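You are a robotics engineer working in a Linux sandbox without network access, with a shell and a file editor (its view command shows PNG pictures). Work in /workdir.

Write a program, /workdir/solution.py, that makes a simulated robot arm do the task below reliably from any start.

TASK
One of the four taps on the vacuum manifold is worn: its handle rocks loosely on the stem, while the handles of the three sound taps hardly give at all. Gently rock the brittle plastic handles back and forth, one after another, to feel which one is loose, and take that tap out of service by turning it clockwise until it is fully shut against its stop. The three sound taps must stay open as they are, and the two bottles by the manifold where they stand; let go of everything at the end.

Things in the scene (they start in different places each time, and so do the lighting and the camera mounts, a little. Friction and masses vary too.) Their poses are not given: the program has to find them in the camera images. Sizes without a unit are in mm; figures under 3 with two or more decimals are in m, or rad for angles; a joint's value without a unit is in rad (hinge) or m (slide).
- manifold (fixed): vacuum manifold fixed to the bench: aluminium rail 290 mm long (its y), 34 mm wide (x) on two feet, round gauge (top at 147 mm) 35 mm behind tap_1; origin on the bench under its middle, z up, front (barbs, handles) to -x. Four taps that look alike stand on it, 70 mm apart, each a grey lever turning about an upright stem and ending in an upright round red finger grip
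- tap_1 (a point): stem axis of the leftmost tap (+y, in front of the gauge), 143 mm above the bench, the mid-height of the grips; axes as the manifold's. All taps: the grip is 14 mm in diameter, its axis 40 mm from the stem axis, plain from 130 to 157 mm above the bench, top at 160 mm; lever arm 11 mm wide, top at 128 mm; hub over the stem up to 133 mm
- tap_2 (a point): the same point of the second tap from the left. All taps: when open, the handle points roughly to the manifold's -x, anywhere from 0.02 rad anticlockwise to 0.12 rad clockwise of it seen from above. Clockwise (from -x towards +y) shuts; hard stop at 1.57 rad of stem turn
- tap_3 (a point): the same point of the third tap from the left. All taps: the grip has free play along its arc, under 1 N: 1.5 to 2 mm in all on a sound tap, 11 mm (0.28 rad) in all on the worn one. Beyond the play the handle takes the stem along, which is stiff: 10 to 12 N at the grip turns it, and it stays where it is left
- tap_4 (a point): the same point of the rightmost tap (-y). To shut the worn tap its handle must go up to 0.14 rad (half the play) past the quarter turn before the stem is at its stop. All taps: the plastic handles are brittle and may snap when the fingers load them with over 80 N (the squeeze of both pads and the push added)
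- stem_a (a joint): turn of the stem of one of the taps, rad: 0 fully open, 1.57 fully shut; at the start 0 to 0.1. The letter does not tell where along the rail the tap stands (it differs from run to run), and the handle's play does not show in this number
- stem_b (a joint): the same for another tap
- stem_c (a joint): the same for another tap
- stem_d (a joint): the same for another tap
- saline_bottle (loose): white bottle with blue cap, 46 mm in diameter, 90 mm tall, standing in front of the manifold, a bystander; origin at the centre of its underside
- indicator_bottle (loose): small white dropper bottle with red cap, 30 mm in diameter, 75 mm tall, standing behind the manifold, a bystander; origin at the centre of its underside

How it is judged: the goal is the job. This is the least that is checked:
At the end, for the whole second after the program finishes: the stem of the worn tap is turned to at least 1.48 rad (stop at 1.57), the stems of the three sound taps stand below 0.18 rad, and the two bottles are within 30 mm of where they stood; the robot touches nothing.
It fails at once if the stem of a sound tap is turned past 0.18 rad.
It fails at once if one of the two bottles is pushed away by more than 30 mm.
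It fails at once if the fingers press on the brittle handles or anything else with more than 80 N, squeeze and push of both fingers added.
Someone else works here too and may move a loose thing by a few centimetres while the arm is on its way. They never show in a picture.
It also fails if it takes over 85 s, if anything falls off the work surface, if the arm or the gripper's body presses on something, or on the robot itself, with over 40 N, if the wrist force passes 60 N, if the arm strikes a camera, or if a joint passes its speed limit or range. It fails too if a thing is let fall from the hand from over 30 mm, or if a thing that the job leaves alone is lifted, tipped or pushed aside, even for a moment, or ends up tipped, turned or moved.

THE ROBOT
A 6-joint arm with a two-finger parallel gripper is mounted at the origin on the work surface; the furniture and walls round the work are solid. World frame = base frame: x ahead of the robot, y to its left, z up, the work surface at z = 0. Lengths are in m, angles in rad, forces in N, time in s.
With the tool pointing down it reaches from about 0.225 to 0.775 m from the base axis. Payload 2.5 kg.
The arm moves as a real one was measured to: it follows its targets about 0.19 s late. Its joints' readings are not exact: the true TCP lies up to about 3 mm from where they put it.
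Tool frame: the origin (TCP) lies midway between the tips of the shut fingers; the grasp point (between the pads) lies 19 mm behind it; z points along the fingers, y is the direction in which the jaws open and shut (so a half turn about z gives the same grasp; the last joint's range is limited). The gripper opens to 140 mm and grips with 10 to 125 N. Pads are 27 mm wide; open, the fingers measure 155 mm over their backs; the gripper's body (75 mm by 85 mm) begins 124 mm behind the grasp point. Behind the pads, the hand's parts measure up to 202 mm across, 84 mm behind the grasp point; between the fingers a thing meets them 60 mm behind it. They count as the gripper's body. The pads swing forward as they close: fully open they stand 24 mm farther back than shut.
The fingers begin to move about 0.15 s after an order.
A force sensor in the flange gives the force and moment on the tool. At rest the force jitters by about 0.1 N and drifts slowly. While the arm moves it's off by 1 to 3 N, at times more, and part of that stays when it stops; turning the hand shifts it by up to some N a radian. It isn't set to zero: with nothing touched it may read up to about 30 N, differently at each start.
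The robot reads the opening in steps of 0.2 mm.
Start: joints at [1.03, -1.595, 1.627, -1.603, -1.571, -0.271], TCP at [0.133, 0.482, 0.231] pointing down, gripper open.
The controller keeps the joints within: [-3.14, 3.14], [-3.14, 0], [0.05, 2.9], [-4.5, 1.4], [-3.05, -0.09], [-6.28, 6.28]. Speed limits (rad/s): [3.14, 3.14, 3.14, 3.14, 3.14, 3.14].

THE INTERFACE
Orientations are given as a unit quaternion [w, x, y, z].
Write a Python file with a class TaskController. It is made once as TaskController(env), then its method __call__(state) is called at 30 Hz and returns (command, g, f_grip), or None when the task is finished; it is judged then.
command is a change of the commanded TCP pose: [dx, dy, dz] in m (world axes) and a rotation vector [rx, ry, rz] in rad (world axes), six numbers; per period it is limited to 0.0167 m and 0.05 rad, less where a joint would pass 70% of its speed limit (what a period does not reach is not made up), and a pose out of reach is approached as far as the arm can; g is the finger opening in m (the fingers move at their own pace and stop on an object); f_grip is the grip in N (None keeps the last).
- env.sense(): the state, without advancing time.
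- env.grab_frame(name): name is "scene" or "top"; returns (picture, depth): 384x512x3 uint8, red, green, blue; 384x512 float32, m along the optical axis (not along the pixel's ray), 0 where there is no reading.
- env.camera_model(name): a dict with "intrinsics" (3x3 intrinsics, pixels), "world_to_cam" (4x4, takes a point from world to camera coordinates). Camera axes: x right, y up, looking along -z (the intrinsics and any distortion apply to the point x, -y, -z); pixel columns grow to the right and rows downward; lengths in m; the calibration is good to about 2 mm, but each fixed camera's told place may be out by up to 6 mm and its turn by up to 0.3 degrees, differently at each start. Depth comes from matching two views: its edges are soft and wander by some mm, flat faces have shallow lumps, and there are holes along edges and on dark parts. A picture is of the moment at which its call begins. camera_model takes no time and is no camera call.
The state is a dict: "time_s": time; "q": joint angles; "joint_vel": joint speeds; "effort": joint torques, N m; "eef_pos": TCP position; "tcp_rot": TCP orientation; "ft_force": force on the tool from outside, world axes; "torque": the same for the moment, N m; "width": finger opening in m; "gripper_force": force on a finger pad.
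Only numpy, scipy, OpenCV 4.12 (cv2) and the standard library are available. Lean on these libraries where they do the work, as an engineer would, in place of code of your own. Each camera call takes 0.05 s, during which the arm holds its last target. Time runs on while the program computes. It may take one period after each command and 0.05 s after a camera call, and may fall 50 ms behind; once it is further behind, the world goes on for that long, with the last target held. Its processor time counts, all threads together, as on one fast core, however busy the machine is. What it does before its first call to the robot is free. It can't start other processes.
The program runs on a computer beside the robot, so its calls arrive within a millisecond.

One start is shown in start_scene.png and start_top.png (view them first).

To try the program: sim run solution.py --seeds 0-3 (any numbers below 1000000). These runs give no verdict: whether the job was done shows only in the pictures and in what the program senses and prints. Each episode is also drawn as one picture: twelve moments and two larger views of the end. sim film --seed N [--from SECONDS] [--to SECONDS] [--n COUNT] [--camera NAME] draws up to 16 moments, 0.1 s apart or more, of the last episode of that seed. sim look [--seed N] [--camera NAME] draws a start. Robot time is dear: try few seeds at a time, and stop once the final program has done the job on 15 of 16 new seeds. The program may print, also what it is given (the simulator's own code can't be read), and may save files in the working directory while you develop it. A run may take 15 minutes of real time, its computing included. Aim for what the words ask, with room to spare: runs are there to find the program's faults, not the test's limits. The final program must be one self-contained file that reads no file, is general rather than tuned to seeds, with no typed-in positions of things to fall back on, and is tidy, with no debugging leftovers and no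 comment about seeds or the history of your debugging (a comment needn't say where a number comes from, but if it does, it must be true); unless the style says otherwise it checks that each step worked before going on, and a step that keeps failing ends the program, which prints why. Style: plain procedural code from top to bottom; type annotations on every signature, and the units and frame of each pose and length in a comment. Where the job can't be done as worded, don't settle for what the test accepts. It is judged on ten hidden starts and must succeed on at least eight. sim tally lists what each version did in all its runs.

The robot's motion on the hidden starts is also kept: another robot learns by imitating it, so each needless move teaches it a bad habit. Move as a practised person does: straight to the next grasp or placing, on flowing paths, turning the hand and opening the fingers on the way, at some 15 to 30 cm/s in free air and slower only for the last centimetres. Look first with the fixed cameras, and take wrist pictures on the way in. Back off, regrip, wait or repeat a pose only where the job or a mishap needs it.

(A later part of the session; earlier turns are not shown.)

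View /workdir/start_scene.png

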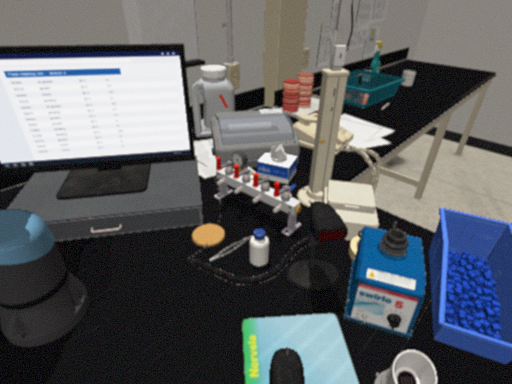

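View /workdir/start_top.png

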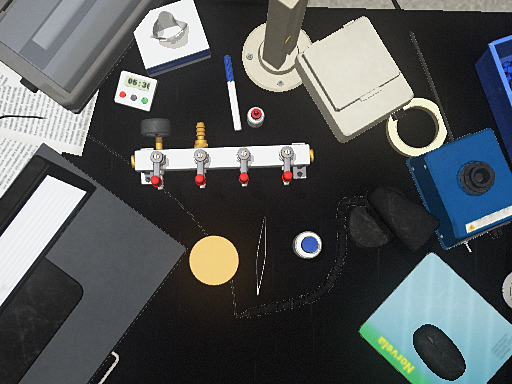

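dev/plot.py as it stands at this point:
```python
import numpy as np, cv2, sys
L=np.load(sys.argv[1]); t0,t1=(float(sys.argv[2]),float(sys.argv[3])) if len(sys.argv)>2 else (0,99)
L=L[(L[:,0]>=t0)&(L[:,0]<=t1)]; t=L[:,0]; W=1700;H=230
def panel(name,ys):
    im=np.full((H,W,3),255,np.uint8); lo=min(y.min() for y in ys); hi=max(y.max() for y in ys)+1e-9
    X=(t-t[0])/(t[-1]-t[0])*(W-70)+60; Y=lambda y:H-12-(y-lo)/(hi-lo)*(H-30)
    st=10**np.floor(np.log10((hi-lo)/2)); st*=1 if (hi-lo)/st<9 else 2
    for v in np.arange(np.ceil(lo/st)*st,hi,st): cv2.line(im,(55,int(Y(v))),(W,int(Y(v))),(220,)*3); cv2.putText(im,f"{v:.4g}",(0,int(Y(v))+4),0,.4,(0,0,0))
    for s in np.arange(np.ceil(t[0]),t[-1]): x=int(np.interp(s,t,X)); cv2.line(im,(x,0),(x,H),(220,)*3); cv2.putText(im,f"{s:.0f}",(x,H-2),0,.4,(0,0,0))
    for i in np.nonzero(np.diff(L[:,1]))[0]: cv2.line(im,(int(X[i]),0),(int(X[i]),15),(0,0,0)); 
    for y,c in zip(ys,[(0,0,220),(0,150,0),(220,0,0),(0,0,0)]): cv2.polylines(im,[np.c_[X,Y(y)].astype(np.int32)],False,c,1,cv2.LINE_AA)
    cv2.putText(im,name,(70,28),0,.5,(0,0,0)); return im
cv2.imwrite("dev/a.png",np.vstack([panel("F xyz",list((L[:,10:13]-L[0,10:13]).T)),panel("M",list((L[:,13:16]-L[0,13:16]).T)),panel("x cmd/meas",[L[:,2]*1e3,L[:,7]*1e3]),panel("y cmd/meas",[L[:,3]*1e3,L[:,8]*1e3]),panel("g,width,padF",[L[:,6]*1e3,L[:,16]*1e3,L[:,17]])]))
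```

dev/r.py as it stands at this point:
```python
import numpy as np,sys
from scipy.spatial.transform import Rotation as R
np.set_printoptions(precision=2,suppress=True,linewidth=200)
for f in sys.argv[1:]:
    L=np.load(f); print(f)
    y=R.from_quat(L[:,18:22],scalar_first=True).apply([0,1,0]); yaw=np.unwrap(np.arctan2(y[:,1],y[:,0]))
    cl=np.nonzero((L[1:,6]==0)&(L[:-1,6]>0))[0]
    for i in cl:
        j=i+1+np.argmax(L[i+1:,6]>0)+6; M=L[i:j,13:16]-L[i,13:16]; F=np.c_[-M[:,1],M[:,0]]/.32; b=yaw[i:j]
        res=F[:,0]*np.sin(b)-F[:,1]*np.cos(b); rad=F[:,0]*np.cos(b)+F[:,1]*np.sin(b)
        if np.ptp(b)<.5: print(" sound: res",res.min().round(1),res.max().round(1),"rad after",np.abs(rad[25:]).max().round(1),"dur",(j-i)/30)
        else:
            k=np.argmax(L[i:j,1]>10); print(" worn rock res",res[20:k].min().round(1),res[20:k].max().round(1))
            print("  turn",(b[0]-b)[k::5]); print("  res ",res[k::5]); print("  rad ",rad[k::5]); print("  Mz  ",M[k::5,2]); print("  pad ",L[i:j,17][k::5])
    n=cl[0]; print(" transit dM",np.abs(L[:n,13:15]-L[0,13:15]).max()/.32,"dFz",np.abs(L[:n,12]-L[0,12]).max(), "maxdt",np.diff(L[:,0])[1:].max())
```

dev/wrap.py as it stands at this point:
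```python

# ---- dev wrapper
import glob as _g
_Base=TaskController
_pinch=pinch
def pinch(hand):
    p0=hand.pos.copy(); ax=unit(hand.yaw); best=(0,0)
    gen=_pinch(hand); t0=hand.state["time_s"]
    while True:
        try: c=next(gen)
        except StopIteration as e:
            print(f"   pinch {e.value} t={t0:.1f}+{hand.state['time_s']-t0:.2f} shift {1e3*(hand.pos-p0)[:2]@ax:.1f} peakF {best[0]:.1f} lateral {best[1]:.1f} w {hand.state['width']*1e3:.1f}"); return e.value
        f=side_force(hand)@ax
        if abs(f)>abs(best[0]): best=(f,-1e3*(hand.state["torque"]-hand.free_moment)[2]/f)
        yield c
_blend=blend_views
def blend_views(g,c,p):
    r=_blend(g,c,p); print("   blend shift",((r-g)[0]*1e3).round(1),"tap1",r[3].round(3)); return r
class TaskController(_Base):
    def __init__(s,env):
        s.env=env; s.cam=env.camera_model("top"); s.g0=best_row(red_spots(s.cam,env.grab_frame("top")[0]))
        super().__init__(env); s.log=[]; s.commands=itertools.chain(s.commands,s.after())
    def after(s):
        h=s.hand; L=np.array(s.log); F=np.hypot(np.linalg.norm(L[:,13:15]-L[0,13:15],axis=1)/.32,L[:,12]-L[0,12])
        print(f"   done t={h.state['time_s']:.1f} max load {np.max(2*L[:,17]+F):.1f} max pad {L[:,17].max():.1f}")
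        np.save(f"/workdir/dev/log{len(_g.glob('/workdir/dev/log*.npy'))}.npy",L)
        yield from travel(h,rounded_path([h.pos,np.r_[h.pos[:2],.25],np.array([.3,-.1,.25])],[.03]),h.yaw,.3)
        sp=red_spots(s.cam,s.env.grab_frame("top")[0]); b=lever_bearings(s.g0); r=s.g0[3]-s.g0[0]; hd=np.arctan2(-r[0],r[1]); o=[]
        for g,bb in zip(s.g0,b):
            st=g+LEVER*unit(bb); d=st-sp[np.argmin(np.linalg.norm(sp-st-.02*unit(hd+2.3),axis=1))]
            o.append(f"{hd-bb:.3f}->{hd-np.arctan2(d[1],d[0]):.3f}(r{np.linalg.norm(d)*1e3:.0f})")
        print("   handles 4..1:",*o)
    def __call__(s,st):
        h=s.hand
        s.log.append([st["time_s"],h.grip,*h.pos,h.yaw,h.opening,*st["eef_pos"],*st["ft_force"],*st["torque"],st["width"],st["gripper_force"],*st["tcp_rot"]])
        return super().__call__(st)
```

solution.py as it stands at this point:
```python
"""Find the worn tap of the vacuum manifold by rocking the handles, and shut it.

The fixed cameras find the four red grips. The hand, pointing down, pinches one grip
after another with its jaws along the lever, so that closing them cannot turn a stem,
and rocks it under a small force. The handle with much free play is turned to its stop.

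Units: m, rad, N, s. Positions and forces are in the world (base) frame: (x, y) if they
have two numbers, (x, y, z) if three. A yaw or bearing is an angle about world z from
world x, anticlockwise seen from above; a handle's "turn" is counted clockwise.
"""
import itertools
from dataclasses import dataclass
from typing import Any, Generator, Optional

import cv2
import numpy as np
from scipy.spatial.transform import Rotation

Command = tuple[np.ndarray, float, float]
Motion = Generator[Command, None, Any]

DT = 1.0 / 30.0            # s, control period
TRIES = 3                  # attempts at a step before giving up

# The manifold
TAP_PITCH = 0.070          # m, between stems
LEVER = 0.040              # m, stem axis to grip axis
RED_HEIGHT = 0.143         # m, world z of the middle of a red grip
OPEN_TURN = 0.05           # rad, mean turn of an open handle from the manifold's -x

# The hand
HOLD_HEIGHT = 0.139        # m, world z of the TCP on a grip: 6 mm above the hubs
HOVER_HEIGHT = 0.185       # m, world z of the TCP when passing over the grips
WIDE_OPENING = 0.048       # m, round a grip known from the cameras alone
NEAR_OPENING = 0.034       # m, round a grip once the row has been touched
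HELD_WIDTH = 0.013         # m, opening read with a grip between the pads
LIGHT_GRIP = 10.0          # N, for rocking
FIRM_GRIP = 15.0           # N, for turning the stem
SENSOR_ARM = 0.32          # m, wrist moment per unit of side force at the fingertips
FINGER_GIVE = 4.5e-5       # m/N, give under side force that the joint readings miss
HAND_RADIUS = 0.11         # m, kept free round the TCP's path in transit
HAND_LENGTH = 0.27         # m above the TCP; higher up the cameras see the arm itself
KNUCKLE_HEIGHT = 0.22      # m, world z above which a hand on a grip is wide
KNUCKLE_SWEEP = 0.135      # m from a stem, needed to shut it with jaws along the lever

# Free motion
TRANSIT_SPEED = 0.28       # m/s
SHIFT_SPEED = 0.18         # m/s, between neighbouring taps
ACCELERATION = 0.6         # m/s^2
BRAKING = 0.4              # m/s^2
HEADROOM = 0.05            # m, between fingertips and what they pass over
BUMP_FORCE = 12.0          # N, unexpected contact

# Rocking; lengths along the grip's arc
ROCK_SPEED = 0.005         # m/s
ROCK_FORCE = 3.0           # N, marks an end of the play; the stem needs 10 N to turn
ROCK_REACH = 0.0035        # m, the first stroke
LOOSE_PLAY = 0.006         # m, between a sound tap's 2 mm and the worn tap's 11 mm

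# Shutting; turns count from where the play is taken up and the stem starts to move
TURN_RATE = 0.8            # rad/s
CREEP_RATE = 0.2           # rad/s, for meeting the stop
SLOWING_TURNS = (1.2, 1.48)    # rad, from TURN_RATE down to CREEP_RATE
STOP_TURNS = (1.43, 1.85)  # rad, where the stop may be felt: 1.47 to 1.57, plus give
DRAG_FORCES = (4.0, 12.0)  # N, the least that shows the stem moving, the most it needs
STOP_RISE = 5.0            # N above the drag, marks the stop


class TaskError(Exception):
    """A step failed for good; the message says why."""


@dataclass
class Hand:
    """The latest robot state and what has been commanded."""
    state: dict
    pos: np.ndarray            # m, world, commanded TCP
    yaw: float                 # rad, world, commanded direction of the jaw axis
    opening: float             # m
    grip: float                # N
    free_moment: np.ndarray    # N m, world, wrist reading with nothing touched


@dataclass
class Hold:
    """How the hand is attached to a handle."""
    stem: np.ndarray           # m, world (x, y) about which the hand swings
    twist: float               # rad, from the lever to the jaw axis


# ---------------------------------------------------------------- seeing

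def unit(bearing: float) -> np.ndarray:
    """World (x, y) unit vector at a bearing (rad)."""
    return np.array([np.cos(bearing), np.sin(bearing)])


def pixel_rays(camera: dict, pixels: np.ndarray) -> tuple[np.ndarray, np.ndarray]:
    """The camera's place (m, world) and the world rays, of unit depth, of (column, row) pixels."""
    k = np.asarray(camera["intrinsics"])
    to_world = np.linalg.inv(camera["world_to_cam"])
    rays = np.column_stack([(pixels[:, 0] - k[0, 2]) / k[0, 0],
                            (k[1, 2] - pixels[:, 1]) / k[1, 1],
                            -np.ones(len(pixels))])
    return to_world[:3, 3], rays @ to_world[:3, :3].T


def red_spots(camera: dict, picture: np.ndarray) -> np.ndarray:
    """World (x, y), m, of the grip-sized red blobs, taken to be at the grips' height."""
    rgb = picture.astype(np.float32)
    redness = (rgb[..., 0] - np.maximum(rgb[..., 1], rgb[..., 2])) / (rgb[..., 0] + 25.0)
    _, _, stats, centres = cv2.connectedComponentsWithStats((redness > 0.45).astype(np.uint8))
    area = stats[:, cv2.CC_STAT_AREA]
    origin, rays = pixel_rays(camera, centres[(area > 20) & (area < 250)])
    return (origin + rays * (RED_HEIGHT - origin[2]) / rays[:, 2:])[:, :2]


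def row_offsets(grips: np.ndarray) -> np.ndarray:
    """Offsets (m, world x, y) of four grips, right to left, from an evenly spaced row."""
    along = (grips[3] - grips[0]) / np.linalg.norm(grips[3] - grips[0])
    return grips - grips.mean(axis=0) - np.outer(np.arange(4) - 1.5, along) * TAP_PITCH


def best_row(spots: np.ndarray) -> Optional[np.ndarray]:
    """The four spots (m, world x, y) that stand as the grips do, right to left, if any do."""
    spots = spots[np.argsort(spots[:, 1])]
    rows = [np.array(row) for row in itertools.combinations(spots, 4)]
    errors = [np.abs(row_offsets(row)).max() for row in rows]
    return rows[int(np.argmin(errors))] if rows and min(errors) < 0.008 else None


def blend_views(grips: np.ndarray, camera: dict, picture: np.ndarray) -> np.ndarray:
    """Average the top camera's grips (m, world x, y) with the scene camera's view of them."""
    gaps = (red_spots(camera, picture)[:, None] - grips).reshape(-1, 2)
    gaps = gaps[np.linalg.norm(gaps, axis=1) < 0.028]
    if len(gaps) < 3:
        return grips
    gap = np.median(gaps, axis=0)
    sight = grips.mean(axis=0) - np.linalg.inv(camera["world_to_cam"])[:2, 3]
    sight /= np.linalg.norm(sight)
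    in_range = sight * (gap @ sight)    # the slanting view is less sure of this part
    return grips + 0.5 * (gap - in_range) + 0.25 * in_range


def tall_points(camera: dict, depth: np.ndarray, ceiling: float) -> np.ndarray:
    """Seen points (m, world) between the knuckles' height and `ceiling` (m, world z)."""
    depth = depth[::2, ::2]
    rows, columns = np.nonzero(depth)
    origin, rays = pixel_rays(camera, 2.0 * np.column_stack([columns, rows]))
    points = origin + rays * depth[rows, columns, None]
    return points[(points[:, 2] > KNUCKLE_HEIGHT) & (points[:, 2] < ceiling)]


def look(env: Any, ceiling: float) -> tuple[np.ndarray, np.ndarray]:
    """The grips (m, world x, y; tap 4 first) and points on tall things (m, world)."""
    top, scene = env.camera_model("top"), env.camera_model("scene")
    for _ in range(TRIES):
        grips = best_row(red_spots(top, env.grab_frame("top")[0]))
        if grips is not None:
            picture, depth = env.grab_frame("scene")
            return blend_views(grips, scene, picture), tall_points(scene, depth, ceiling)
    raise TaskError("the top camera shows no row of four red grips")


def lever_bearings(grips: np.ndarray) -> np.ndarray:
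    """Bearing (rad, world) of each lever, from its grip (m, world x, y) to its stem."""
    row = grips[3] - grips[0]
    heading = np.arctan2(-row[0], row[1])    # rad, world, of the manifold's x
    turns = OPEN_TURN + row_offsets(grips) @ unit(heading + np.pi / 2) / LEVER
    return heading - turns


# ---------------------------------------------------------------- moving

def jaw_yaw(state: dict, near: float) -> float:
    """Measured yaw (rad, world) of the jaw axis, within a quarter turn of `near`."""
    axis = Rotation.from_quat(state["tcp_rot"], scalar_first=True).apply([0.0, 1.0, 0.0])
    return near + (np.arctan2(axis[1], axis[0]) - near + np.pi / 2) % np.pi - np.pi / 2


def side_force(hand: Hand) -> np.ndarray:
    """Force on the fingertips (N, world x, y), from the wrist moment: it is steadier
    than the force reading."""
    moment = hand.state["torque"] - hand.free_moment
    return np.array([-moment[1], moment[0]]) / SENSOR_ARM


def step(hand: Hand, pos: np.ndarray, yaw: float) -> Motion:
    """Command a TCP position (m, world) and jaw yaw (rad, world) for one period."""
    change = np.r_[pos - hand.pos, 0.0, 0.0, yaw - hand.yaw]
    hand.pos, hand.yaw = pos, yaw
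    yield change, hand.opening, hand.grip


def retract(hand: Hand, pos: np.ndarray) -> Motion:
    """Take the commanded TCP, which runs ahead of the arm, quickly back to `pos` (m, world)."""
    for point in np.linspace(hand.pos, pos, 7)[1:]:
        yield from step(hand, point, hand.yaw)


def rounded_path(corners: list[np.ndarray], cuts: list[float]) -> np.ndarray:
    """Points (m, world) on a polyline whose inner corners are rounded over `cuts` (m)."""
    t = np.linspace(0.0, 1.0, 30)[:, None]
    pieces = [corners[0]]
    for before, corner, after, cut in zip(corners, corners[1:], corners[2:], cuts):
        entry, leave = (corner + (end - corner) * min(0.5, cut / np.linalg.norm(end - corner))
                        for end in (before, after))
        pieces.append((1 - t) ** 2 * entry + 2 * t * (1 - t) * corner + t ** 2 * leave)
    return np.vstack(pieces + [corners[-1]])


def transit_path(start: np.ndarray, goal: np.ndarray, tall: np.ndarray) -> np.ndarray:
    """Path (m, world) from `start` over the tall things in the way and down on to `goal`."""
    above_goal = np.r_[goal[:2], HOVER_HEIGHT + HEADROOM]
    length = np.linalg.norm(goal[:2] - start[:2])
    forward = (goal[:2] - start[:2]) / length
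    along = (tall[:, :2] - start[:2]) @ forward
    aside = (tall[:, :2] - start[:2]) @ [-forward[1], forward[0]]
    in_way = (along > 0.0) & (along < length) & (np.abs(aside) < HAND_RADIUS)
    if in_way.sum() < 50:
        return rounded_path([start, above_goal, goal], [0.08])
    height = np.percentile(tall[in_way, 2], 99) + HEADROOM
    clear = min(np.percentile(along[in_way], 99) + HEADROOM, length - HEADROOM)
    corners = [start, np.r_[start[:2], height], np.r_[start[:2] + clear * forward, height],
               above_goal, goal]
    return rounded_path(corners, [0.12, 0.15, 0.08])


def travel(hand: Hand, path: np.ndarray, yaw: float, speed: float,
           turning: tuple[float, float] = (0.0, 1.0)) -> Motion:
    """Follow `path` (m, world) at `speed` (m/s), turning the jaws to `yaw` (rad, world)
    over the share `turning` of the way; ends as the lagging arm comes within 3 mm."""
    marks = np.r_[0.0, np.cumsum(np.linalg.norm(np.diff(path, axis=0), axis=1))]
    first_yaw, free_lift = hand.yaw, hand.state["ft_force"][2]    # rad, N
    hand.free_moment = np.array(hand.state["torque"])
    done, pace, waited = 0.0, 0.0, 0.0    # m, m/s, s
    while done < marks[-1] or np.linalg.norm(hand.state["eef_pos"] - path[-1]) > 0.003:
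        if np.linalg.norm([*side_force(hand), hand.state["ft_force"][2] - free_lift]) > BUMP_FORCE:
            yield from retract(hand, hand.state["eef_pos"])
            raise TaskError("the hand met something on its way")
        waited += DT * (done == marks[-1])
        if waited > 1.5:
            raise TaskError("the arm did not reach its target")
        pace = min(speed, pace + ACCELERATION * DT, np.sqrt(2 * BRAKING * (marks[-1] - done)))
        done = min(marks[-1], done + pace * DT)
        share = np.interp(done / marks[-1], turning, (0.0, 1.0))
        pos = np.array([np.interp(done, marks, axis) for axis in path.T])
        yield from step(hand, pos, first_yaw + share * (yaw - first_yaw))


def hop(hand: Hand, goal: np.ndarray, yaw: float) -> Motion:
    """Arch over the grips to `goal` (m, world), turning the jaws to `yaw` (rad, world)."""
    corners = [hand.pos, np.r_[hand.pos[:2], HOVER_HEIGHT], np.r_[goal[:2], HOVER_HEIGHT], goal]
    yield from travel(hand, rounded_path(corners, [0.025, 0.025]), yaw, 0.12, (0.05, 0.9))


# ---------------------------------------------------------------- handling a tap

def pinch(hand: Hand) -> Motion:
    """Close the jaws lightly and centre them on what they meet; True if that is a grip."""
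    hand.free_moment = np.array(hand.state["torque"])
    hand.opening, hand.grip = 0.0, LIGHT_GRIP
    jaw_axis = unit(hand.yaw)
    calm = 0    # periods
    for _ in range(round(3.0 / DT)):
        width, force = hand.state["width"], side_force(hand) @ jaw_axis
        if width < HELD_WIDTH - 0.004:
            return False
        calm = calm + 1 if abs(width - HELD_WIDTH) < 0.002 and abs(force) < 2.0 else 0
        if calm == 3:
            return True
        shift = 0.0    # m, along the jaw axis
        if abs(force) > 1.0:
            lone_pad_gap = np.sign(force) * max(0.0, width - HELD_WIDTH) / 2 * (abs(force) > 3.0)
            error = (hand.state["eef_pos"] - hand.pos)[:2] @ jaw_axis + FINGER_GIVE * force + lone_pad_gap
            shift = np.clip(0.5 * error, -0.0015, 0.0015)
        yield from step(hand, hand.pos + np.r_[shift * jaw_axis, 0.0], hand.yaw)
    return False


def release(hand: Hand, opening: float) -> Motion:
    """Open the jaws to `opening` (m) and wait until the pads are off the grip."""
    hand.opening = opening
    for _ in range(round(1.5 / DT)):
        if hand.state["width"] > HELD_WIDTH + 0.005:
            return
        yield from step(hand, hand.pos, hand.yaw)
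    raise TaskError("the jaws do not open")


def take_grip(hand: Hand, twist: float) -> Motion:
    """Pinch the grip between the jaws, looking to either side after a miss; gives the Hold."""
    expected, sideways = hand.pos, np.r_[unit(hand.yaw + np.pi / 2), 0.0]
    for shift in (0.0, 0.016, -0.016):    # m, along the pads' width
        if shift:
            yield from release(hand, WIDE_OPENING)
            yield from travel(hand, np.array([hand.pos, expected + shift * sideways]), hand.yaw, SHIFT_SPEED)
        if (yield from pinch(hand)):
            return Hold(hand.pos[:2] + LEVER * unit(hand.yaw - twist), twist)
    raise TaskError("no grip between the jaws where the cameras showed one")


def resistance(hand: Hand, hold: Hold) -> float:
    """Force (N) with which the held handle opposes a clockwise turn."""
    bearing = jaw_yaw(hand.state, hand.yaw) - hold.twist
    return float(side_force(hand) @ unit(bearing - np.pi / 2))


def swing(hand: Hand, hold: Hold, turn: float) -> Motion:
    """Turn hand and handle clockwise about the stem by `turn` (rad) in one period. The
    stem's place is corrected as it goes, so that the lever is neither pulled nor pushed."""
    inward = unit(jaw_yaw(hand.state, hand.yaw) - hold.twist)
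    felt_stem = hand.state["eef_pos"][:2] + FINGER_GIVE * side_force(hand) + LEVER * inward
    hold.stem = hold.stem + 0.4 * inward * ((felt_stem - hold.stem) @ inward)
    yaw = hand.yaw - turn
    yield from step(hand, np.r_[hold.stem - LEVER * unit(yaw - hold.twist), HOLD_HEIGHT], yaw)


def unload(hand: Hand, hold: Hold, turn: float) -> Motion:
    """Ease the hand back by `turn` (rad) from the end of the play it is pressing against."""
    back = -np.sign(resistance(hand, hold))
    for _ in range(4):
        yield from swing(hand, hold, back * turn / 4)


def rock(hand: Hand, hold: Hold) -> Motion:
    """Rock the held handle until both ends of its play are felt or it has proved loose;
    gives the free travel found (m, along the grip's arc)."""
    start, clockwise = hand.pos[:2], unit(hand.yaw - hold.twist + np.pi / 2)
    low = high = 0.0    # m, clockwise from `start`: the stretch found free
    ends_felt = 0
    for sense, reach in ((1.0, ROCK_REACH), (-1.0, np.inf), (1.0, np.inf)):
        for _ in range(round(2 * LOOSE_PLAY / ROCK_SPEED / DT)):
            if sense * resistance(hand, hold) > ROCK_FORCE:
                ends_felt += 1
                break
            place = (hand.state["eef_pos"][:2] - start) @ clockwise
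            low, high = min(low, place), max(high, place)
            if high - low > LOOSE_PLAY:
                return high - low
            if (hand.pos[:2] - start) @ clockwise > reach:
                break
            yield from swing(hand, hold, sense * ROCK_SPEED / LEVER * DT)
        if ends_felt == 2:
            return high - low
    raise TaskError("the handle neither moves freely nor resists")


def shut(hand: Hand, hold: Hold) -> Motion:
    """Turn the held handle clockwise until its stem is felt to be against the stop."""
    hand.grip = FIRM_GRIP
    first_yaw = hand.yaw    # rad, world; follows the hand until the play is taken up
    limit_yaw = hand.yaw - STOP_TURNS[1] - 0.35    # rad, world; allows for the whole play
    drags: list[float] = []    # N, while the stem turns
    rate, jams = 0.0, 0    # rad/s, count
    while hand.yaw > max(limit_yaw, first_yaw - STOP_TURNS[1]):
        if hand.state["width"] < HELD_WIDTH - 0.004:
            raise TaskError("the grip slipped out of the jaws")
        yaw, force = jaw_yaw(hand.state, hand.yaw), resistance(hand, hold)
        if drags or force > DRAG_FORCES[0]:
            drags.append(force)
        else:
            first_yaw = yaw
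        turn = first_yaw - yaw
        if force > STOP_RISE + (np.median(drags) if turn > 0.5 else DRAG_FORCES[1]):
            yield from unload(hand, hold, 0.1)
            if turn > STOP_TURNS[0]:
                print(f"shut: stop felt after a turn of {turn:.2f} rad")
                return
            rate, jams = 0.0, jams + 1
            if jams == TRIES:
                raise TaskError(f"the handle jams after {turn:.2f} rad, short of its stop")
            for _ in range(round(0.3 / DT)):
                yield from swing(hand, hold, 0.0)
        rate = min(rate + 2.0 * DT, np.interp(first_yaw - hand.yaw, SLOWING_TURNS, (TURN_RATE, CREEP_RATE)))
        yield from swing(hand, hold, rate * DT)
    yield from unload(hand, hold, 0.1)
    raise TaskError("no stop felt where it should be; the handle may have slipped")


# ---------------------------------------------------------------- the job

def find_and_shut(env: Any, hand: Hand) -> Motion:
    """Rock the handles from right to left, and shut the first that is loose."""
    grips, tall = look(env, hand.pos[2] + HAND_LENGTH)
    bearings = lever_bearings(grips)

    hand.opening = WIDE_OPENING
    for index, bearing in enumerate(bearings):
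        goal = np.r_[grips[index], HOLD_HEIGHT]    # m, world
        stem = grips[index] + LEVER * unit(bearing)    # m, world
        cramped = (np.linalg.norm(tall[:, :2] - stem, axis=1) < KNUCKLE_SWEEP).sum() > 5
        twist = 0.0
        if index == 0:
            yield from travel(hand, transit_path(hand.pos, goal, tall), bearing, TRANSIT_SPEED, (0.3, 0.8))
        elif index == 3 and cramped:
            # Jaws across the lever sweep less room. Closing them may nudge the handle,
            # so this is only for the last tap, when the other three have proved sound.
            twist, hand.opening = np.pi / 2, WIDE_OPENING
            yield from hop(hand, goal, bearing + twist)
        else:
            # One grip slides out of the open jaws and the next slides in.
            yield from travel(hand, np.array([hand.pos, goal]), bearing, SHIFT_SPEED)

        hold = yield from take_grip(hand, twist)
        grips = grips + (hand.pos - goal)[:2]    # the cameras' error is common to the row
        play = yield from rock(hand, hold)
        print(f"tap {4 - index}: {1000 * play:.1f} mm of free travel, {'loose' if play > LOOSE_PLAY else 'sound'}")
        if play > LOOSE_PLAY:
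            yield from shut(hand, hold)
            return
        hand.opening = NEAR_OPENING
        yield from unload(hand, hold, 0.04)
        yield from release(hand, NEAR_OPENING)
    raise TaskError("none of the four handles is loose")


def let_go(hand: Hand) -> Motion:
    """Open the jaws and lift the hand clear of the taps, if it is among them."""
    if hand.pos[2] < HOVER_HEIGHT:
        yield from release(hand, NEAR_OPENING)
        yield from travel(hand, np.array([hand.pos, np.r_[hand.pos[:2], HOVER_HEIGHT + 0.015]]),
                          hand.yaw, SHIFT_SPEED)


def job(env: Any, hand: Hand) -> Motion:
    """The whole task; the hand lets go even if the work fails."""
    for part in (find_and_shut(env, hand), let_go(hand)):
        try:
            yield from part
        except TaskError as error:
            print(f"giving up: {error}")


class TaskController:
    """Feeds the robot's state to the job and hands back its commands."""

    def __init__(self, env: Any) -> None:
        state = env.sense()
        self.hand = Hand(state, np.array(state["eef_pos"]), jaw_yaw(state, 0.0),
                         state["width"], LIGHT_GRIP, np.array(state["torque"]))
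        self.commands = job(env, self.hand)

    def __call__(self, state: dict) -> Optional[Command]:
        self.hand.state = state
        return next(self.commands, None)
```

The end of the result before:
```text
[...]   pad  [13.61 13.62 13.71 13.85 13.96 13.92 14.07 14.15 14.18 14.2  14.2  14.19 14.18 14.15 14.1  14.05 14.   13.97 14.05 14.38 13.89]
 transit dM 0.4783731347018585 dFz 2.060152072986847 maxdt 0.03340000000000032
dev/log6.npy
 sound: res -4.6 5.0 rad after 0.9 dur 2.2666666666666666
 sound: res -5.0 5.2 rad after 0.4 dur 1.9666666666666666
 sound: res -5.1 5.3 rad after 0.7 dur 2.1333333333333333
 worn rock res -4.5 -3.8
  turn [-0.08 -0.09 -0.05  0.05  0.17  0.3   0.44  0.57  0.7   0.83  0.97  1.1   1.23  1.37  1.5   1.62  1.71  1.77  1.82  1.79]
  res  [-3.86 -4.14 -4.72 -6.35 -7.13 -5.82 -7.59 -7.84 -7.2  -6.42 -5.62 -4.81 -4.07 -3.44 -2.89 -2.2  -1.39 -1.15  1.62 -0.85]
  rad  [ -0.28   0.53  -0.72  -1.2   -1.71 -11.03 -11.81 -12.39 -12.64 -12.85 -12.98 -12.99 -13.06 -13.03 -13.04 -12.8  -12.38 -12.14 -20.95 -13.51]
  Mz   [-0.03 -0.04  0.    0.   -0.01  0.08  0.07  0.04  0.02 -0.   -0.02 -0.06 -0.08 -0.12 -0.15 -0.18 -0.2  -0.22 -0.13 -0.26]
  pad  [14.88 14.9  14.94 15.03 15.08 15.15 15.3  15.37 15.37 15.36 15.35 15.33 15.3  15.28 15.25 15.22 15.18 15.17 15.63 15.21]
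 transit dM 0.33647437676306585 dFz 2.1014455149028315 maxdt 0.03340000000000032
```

```bash
cd /workdir; python3 dev/plot.py dev/log6.npy 12 99; for s in 12 13 14 15 16 17 20 25; do sim look --seed $s --camera scene; done | awk '{print $2}' > dev/l.txt; python3 - <<'E'
import cv2,numpy as np
o=[]
for f in open('dev/l.txt').read().split():
    im=cv2.imread(f); c=im[140:220,195:315]; rgb=c[...,::-1].astype(np.float32)
    r=(rgb[...,0]-np.maximum(rgb[...,1],rgb[...,2]))/(rgb[...,0]+25)
    for th in(.45,.3):
        _,_,st,_=cv2.connectedComponentsWithStats((r>th).astype(np.uint8)); print(f[-11:],th,[a for a in st[1:,4].tolist() if a>3],r.max().round(2),end=" ")
    print()
    o.append(cv2.resize(np.vstack([c,np.dstack([np.clip(r*255,0,255).astype(np.uint8)]*3)]),None,fx=3.5,fy=3.5,interpolation=0))
cv2.imwrite('dev/b.png',np.vstack([np.hstack(o[:4]),np.hstack(o[4:])]))
E
```

View /workdir/dev/a.png

View /workdir/dev/b.png

View /workdir/pics/film_11_7.png

```text
look_26.png 0.45 [9, 11, 8, 14, 62, 15] 0.79 look_26.png 0.3 [32, 41, 52, 79, 25] 0.79 
look_27.png 0.45 [55, 58, 47, 78, 22] 0.83 look_27.png 0.3 [63, 71, 70, 96, 32] 0.83 
look_28.png 0.45 [53, 56, 59, 74] 0.71 look_28.png 0.3 [70, 76, 83, 104] 0.71 
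look_29.png 0.45 [48, 53, 55, 74, 17] 0.84 look_29.png 0.3 [71, 71, 68, 92, 26] 0.84 
look_30.png 0.45 [49, 54, 55, 65, 12] 0.85 look_30.png 0.3 [64, 63, 78, 87, 20] 0.85 
look_31.png 0.45 [60, 58, 68, 106] 0.86 look_31.png 0.3 [75, 71, 90, 135] 0.86 
look_32.png 0.45 [57, 61, 71, 92, 22] 0.85 look_32.png 0.3 [70, 73, 86, 103, 31] 0.85 
look_33.png 0.45 [67, 62, 80, 15, 35] 0.82 look_33.png 0.3 [79, 78, 101, 25, 42] 0.82
```

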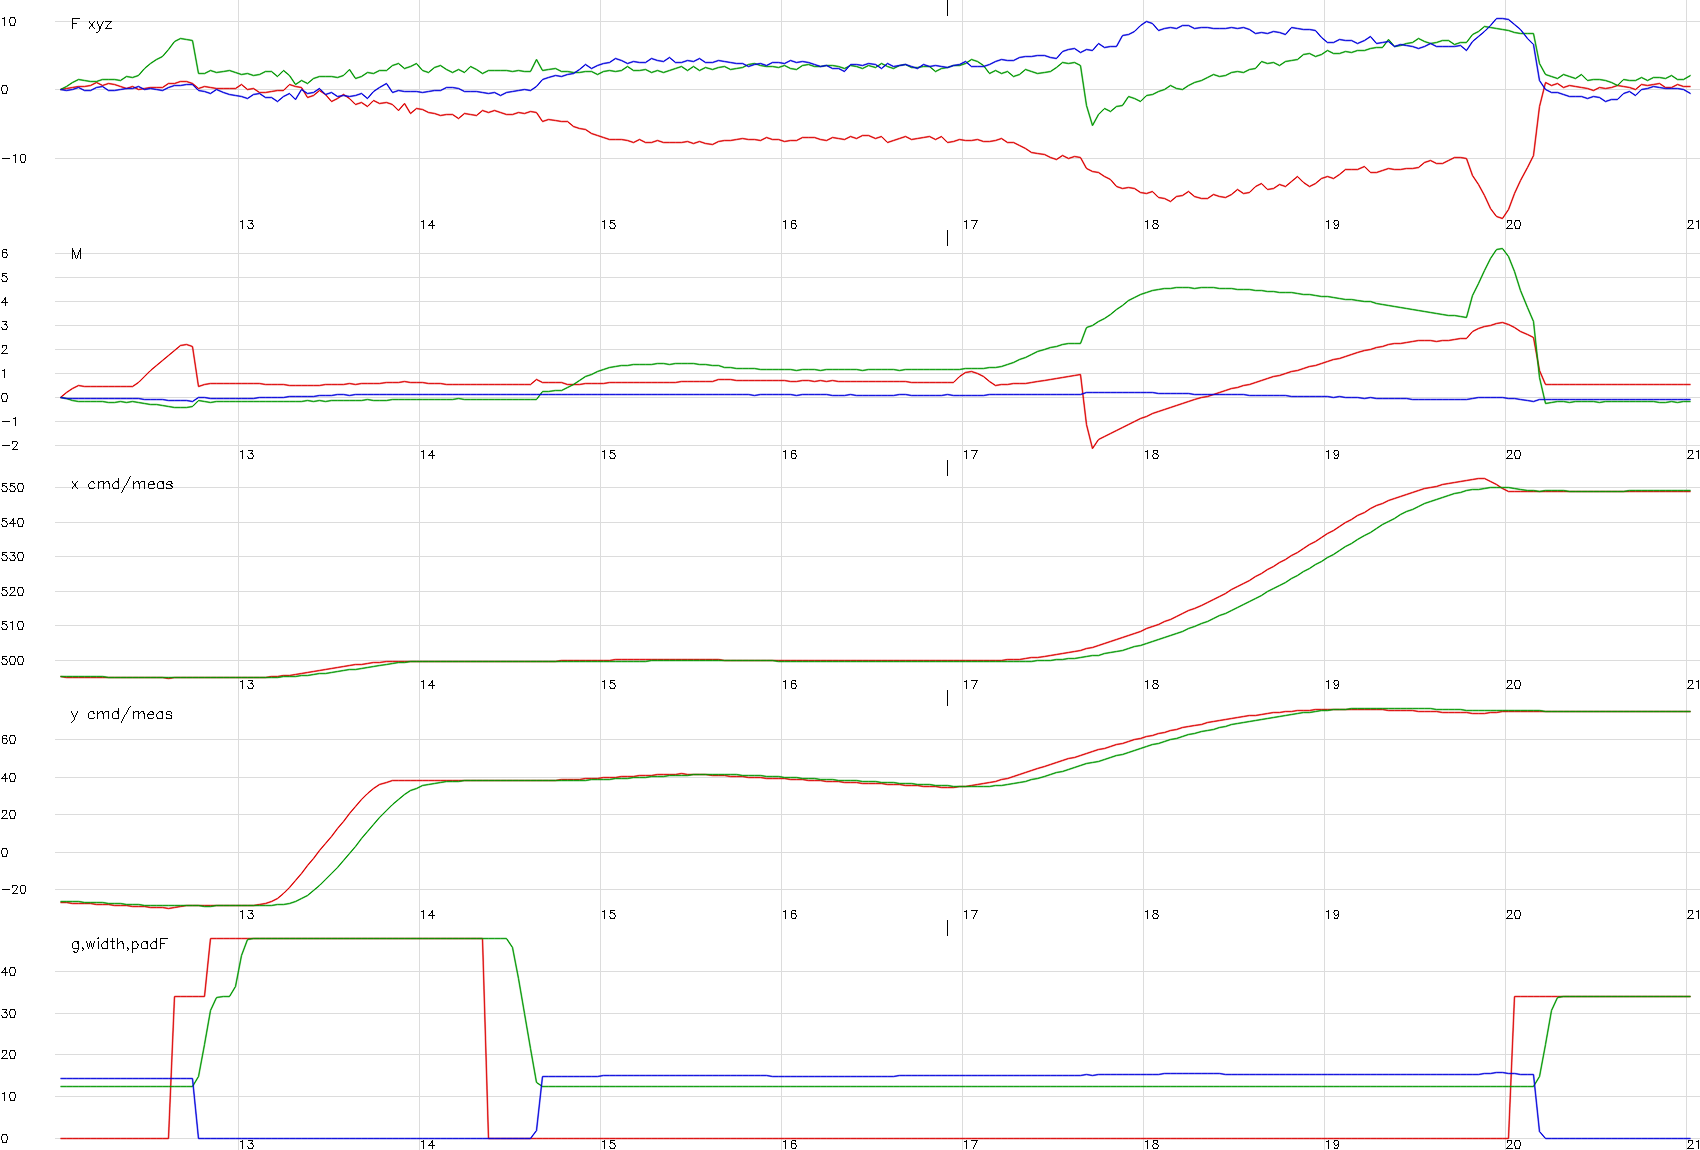

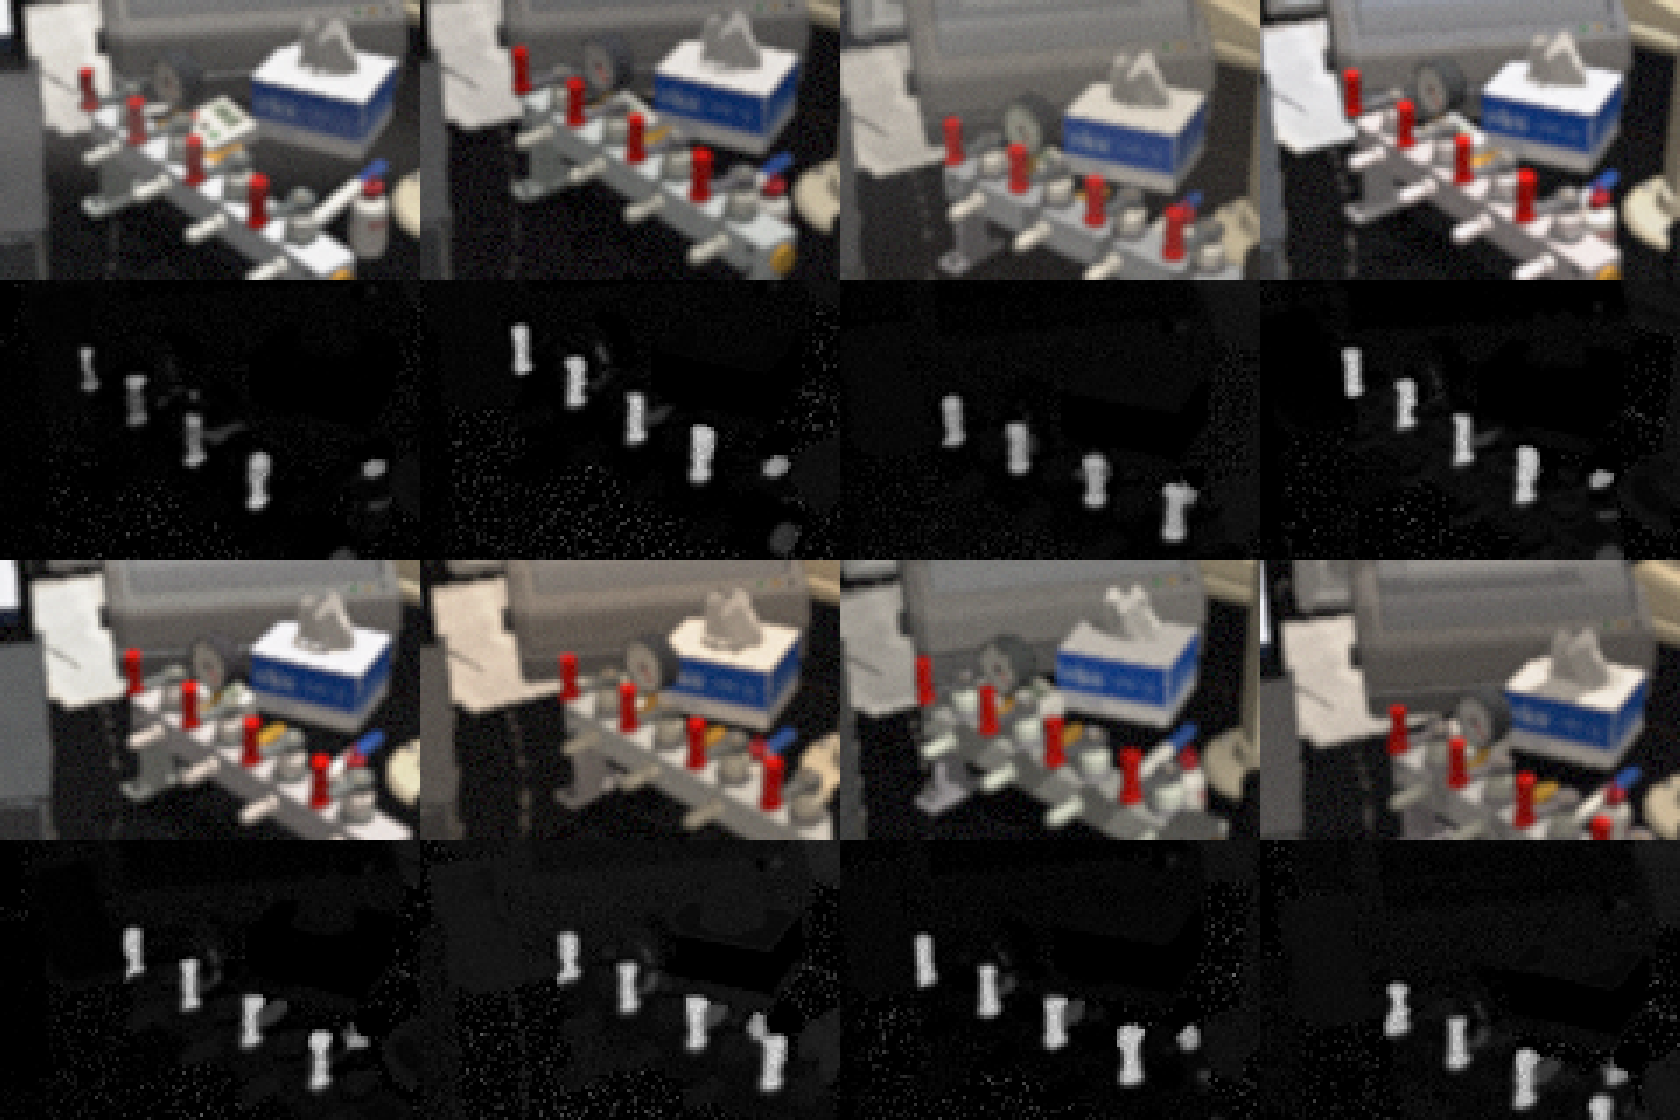

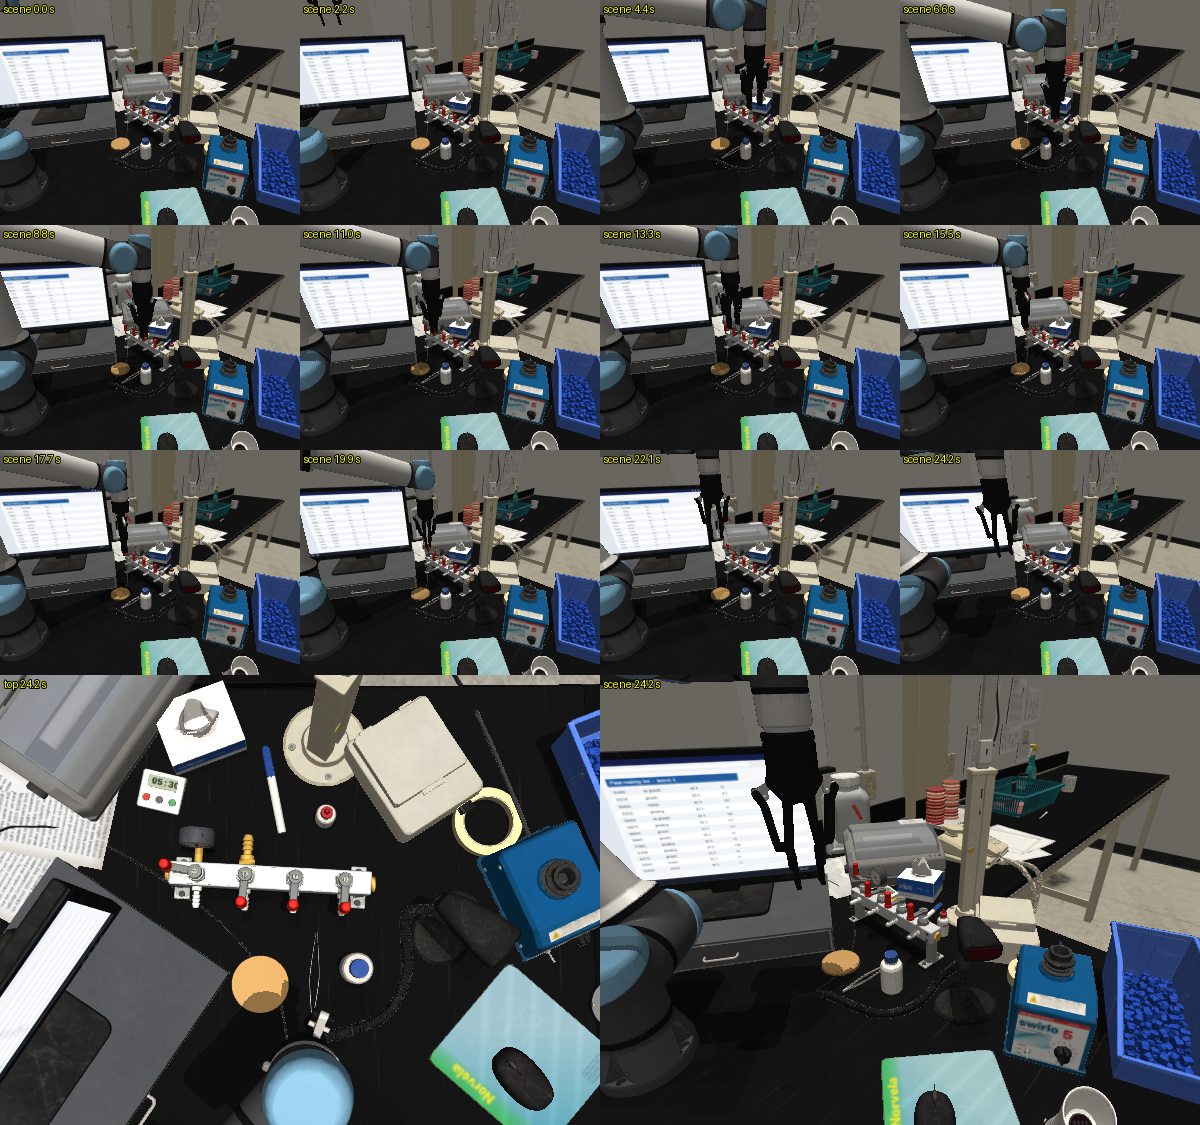

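```bash
cd /workdir; python3 -c "
import numpy as np
from scipy.spatial.transform import Rotation as R
L=np.load('dev/log6.npy'); y=R.from_quat(L[:,18:22],scalar_first=True).apply([0,1,0]); yaw=np.arctan2(y[:,1],y[:,0])
d=(L[:,5]-yaw+np.pi/2)%np.pi-np.pi/2
for i in np.nonzero((L[:,0]>12.7)&(L[:,0]<15.2))[0][::3]: print(L[i,0].round(2),L[i,5].round(3),(L[i,5]-L[i-1,5]).round(3),d[i].round(3),((L[i,2:5]-L[i,7:10])*1e3).round(1))
print(d[-1])"
```

```text
12.72 -0.128 -0.01 -0.017 [ 0.   0.1 -0. ]
12.82 -0.138 0.0 -0.02 [ 0.1  0.6 -0. ]
12.92 -0.138 0.0 -0.009 [0.1 0.3 3.9]
13.02 -0.042 0.055 0.091 [ 0.1  0.1 12. ]
13.12 0.124 0.055 0.214 [ 0.1  0.1 17.9]
13.22 0.289 0.055 0.278 [ 0.2  3.6 19.7]
13.32 0.454 0.055 0.313 [ 0.6 11.2 16.1]
13.42 0.62 0.055 0.336 [ 0.9 17.3  8.8]
13.52 0.785 0.055 0.354 [ 1.1 20.2  3.5]
13.62 0.95 0.055 0.37 [ 1.2 21.2  0.7]
13.72 1.116 0.055 0.386 [ 1.1 20.5 -4.4]
13.82 1.281 0.055 0.401 [  0.7  15.4 -12.3]
13.92 1.447 0.055 0.416 [  0.2   7.6 -18. ]
14.02 1.512 0.0 0.332 [ -0.    3.  -19.2]
14.12 1.512 0.0 0.227 [ -0.1   1.1 -15.3]
14.22 1.512 0.0 0.179 [ 0.   0.4 -8.2]
14.32 1.512 0.0 0.16 [ 0.1  0.1 -3.2]
14.42 1.512 0.0 0.153 [ 0.   0.  -1.2]
14.52 1.512 0.0 0.15 [ 0.   0.  -0.4]
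14.62 1.512 0.0 0.149 [ 0.  -0.  -0.1]
14.72 1.512 0.0 0.149 [ 0.  -0.  -0.1]
14.82 1.499 -0.004 0.137 [ 0.3  0.4 -0.1]
14.92 1.487 -0.004 0.13 [ 0.4  0.7 -0.1]
15.02 1.474 -0.004 0.128 [ 0.4  0.8 -0.1]
15.12 1.462 -0.004 0.126 [ 0.4  0.9 -0.1]
0.14860222792947608
```

```bash
cd /workdir; python3 - <<'E'
s=open('solution.py').read()
def rep(a,b):
    global s
    assert s.count(a)==1,a
    s=s.replace(a,b)
rep("ACCELERATION = 0.6 ","YAW_RATE = 1.35            # rad/s, under the controller's limit\nACCELERATION = 0.6 ")
rep("TRIES = 3                  # attempts at a step before giving up\n","TRIES = 3                  # attempts at a step before giving up\n")
rep('''def red_spots(camera: dict, picture: np.ndarray) -> np.ndarray:
    """World (x, y), m, of the grip-sized red blobs, taken to be at the grips' height."""''','''def red_spots(camera: dict, picture: np.ndarray, least: float) -> np.ndarray:
    """World (x, y), m, of the grip-sized blobs redder than `least` (0 to 1), taken to be
    at the grips' height."""''')
rep("(redness > 0.45)","(redness > least)")
rep("red_spots(camera, picture)[:, None]","red_spots(camera, picture, 0.32)[:, None]")
rep('''    for _ in range(TRIES):
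        grips = best_row(red_spots(top, env.grab_frame("top")[0]))''','''    for least in np.linspace(0.45, 0.25, TRIES):    # glare can make the grips pale
        grips = best_row(red_spots(top, env.grab_frame("top")[0], least))''')
rep('''    done, pace, waited = 0.0, 0.0, 0.0    # m, m/s, s
    while done < marks[-1] or np.linalg.norm(hand.state["eef_pos"] - path[-1]) > 0.003:
''','''    speed = min(speed, YAW_RATE * marks[-1] * np.ptp(turning) / max(abs(yaw - first_yaw), 1e-6))
    done, pace, waited = 0.0, 0.0, 0.0    # m, m/s, s
    while (done < marks[-1] or np.linalg.norm(hand.state["eef_pos"] - path[-1]) > 0.003
           or abs(jaw_yaw(hand.state, yaw) - yaw) > 0.05):
''')
rep("yaw, 0.12, (0.05, 0.9))","yaw, SHIFT_SPEED)")
rep("np.median(drags) if","np.median(drags[-20:]) if")
rep("STOP_TURNS = (1.43, 1.85)","STOP_TURNS = (1.45, 1.85)")
open('solution.py','w').write(s)
w=open('dev/wrap.py').read().replace('grab_frame("top")[0])','grab_frame("top")[0],.45)').replace("return r\n","return r+ERR\n").replace("import glob as _g","import glob as _g\nERR=np.zeros(2)").replace("np.array([.3,-.1,.25])","np.array([.3,-.15,.25])")
open('dev/wrap.py','w').write(w)
E
(cat solution.py dev/wrap.py; echo "ERR=np.array([.009,-.008])") > dev/w.py; sim run dev/w.py --seeds 7
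(cat solution.py dev/wrap.py; echo "ERR=np.array([-.009,.022])") > dev/w.py; sim run dev/w.py --seeds 1
python3 dev/r.py dev/log[78].npy
```

```text
seed 7: ran (29.23 s)
  peaks (forces smoothed over 0.04 s; joint_speed as a share of its limit): {'wrist_N': 25.04, 'joint_speed': 0.41}
  printed:
       blend shift [-1.2 -0.3] tap1 [0.5   0.039]
       pinch False t=4.9+3.00 shift -10.8 peakF -22.7 lateral 4.9 w 12.9
       pinch True t=8.6+1.07 shift -10.4 peakF -23.6 lateral -9.6 w 12.9
    tap 4: 2.5 mm of free travel, sound
       pinch True t=12.2+0.57 shift 0.7 peakF 5.5 lateral -8.5 w 12.5
    tap 3: 2.6 mm of free travel, sound
       pinch True t=15.3+0.33 shift 0.0 peakF -0.4 lateral 30.5 w 12.5
    tap 2: 2.6 mm of free travel, sound
       pinch True t=18.9+0.63 shift -0.9 peakF -8.5 lateral -2.0 w 12.5
    tap 1: 6.1 mm of free travel, loose
    shut: stop felt after a turn of 1.60 rad
       done t=25.9 max load 50.4 max pad 15.9
       handles 4..1: 0.042->0.019(r40) 0.083->0.056(r40) 0.083->0.080(r40) -0.008->1.715(r40)
seed 7 drawn, picture: /workdir/pics/film_12_7.png
1 run
seed 1: ran (23.03 s)
  peaks (forces smoothed over 0.04 s; joint_speed as a share of its limit): {'wrist_N': 21.73, 'joint_speed': 0.31}
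  printed:
       blend shift [ 3.1 -4.7] tap1 [0.478 0.039]
       pinch False t=4.8+0.33 shift 0.0 peakF -0.0 lateral 210.9 w 4.9
       pinch False t=5.8+0.33 shift 0.0 peakF -0.0 lateral 81.0 w 4.9
       pinch True t=7.0+0.83 shift 9.4 peakF 21.9 lateral -9.7 w 12.9
    tap 4: 2.6 mm of free travel, sound
       pinch True t=10.3+0.33 shift 0.0 peakF -0.1 lateral -76.6 w 12.5
    tap 3: 2.5 mm of free travel, sound
       pinch True t=12.9+0.33 shift 0.0 peakF 0.2 lateral -1.0 w 12.5
    tap 2: 6.2 mm of free travel, loose
    shut: stop felt after a turn of 1.58 rad
       done t=19.9 max load 50.8 max pad 15.7
       handles 4..1: 0.063->0.036(r40) 0.052->0.016(r40) 0.086->1.706(r39) -0.001->-0.001(r40)
seed 1 drawn, picture: /workdir/pics/film_13_1.png
1 run
dev/log7.npy
 sound: res -0.2 0.8 rad after 4.1 dur 3.2333333333333334
 sound: res -4.5 5.3 rad after 4.2 dur 2.8333333333333335
 sound: res -5.0 5.3 rad after 2.8 dur 2.2
 sound: res -5.1 5.3 rad after 2.4 dur 2.1333333333333333
 worn rock res -2.9 -0.8
  turn [-0.18 -0.18 -0.14 -0.05  0.08  0.21  0.34  0.47  0.61  0.74  0.87  1.01  1.14  1.26  1.35  1.41  1.45  1.49  1.52  1.56  1.59  1.55]
  res  [-2.88 -1.88  1.31  5.18  5.58  7.16  7.3   7.17  6.98  6.8   6.78  6.77  6.89  6.64  5.73  4.85  3.61  2.85  2.62  2.28  2.46  1.04]
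  rad  [  0.84   0.27  -0.02  -0.52  -7.76  -7.83  -7.93  -7.96  -8.09  -8.22  -8.36  -8.49  -8.63  -8.67  -8.52  -8.53  -8.43  -8.42  -8.45  -9.71 -16.21  -8.13]
  Mz   [-0.05 -0.03 -0.01  0.03  0.19  0.21  0.22  0.2   0.2   0.19  0.17  0.14  0.12  0.08  0.07  0.04  0.03  0.02  0.02  0.02  0.   -0.12]
  pad  [15.4  15.33 15.13 14.91 14.8  14.75 14.79 14.86 14.93 15.   15.08 15.14 15.21 15.28 15.35 15.39 15.44 15.46 15.47 15.52 15.86 15.5 ]
 transit dM 0.33493280522442753 dFz 2.1014455149028315 maxdt 0.03340000000000032
dev/log8.npy
Traceback (most recent call last):
  File "/workdir/dev/r.py", line 11, in <module>
    if np.ptp(b)<.5: print(" sound: res",res.min().round(1),res.max().round(1),"rad after",np.abs(rad[25:]).max().round(1),"dur",(j-i)/30)
                                                                                           ~~~~~~~~~~~~~~~~~~~~^^
ValueError: zero-size array to reduction operation maximum which has no identity
```

```bash
cd /workdir; python3 -c "
import numpy as np
np.set_printoptions(precision=2,suppress=True,linewidth=200)
L=np.load('dev/log7.npy'); t=L[:,0]; z=L[np.argmax(t>4.9)]
for r in L[(t>4.9)&(t<6.8)][::2]: print(r[0].round(2),(r[2:5]-z[2:5])*1e3,(r[7:10]-r[2:5])*1e3,r[10:13]-z[10:13],(r[13:15]-z[13:15])/.32,r[16].round(4),r[17].round(1))
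"
```

```text
4.92 [0. 0. 0.] [-0.04  0.04  1.56] [0. 0. 0.] [0. 0.] 0.048 0.0
4.98 [0. 0. 0.] [-0.03  0.03  0.77] [0.26 0.46 0.43] [-0.03  0.01] 0.048 0.0
5.05 [0. 0. 0.] [-0.02  0.01  0.39] [0.15 0.5  0.27] [-0.07 -0.  ] 0.0457 0.0
5.12 [0. 0. 0.] [-0.43 -0.    0.14] [-22.08   2.99  12.93] [ 2.62 22.55] 0.0314 9.8
5.18 [-2.98  0.33  0.  ] [ 1.44 -0.46  0.1 ] [-17.39   2.06  13.42] [ 2.16 19.55] 0.0295 9.2
5.25 [-5.96  0.65  0.  ] [ 3.69 -0.75  0.15] [-17.24   1.79  14.23] [ 2.12 19.49] 0.028 9.2
5.32 [-8.95  0.98  0.  ] [ 5.06 -0.93  0.18] [-17.91   1.78  14.58] [ 2.13 19.63] 0.0249 9.2
5.38 [-10.26   1.13   0.  ] [ 4.16 -0.86  0.22] [-17.98   2.05  14.81] [ 2.12 19.92] 0.0206 9.4
5.45 [-10.58   1.16   0.  ] [ 2.27 -0.68  0.28] [-18.24   2.52  15.67] [ 2.11 20.25] 0.0161 9.5
5.52 [-10.64   1.17   0.  ] [ 0.72 -0.54  0.36] [-16.26   2.13  14.12] [ 1.72 17.59] 0.013 9.9
5.58 [-10.65   1.17   0.  ] [ 0.39 -0.45  0.45] [-8.45  0.94  8.64] [0.38 9.37] 0.0129 9.7
5.65 [-10.65   1.17   0.  ] [ 0.21 -0.37  0.44] [-5.21  0.2   7.2 ] [-0.08  5.87] 0.0129 9.7
5.72 [-10.66   1.17   0.  ] [ 0.14 -0.33  0.43] [-3.18  0.03  6.11] [-0.32  4.14] 0.0129 9.7
5.78 [-10.66   1.17   0.  ] [ 0.1  -0.32  0.42] [-2.58 -0.02  5.85] [-0.41  3.24] 0.0129 9.7
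5.85 [-10.67   1.17   0.  ] [ 0.08 -0.31  0.42] [-2.12 -0.09  5.76] [-0.51  2.76] 0.0129 9.7
5.92 [-10.68   1.17   0.  ] [ 0.08 -0.3   0.42] [-1.72  0.22  5.49] [-0.51  2.5 ] 0.0129 9.7
5.98 [-10.68   1.17   0.  ] [ 0.07 -0.29  0.42] [-1.66 -0.25  5.34] [-0.55  2.36] 0.0129 9.7
6.05 [-10.68   1.17   0.  ] [ 0.06 -0.29  0.41] [-1.28  0.15  5.09] [-0.57  2.25] 0.0129 9.7
6.12 [-10.68   1.17   0.  ] [ 0.06 -0.29  0.41] [-1.64 -0.36  5.35] [-0.55  2.22] 0.0129 9.7
6.18 [-10.69   1.17   0.  ] [ 0.06 -0.29  0.41] [-1.33  0.11  5.12] [-0.57  2.17] 0.0129 9.7
6.25 [-10.69   1.17   0.  ] [ 0.06 -0.29  0.41] [-1.54  0.06  5.33] [-0.59  2.15] 0.0129 9.7
6.32 [-10.69   1.17   0.  ] [ 0.06 -0.29  0.41] [-1.31  0.02  5.33] [-0.57  2.13] 0.0129 9.7
6.38 [-10.69   1.17   0.  ] [ 0.06 -0.29  0.4 ] [-1.36  0.02  4.96] [-0.59  2.12] 0.0129 9.7
6.45 [-10.69   1.17   0.  ] [ 0.06 -0.29  0.41] [-1.32 -0.03  5.1 ] [-0.57  2.14] 0.0129 9.7
6.52 [-10.69   1.17   0.  ] [ 0.07 -0.3   0.41] [-1.3  -0.19  5.2 ] [-0.58  2.11] 0.0129 9.7
6.58 [-10.68   1.17   0.  ] [ 0.06 -0.29  0.41] [-1.33  0.13  5.17] [-0.6  2.1] 0.0129 9.7
6.65 [-10.69   1.17   0.  ] [ 0.06 -0.29  0.42] [-1.05  0.29  5.36] [-0.57  2.12] 0.0129 9.7
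6.72 [-10.68   1.17   0.  ] [ 0.06 -0.29  0.41] [-1.19  0.03  5.54] [-0.53  2.13] 0.0129 9.7
6.78 [-10.69   1.17   0.  ] [ 0.06 -0.29  0.41] [-1.35 -0.11  5.36] [-0.57  2.13] 0.0129 9.7
```

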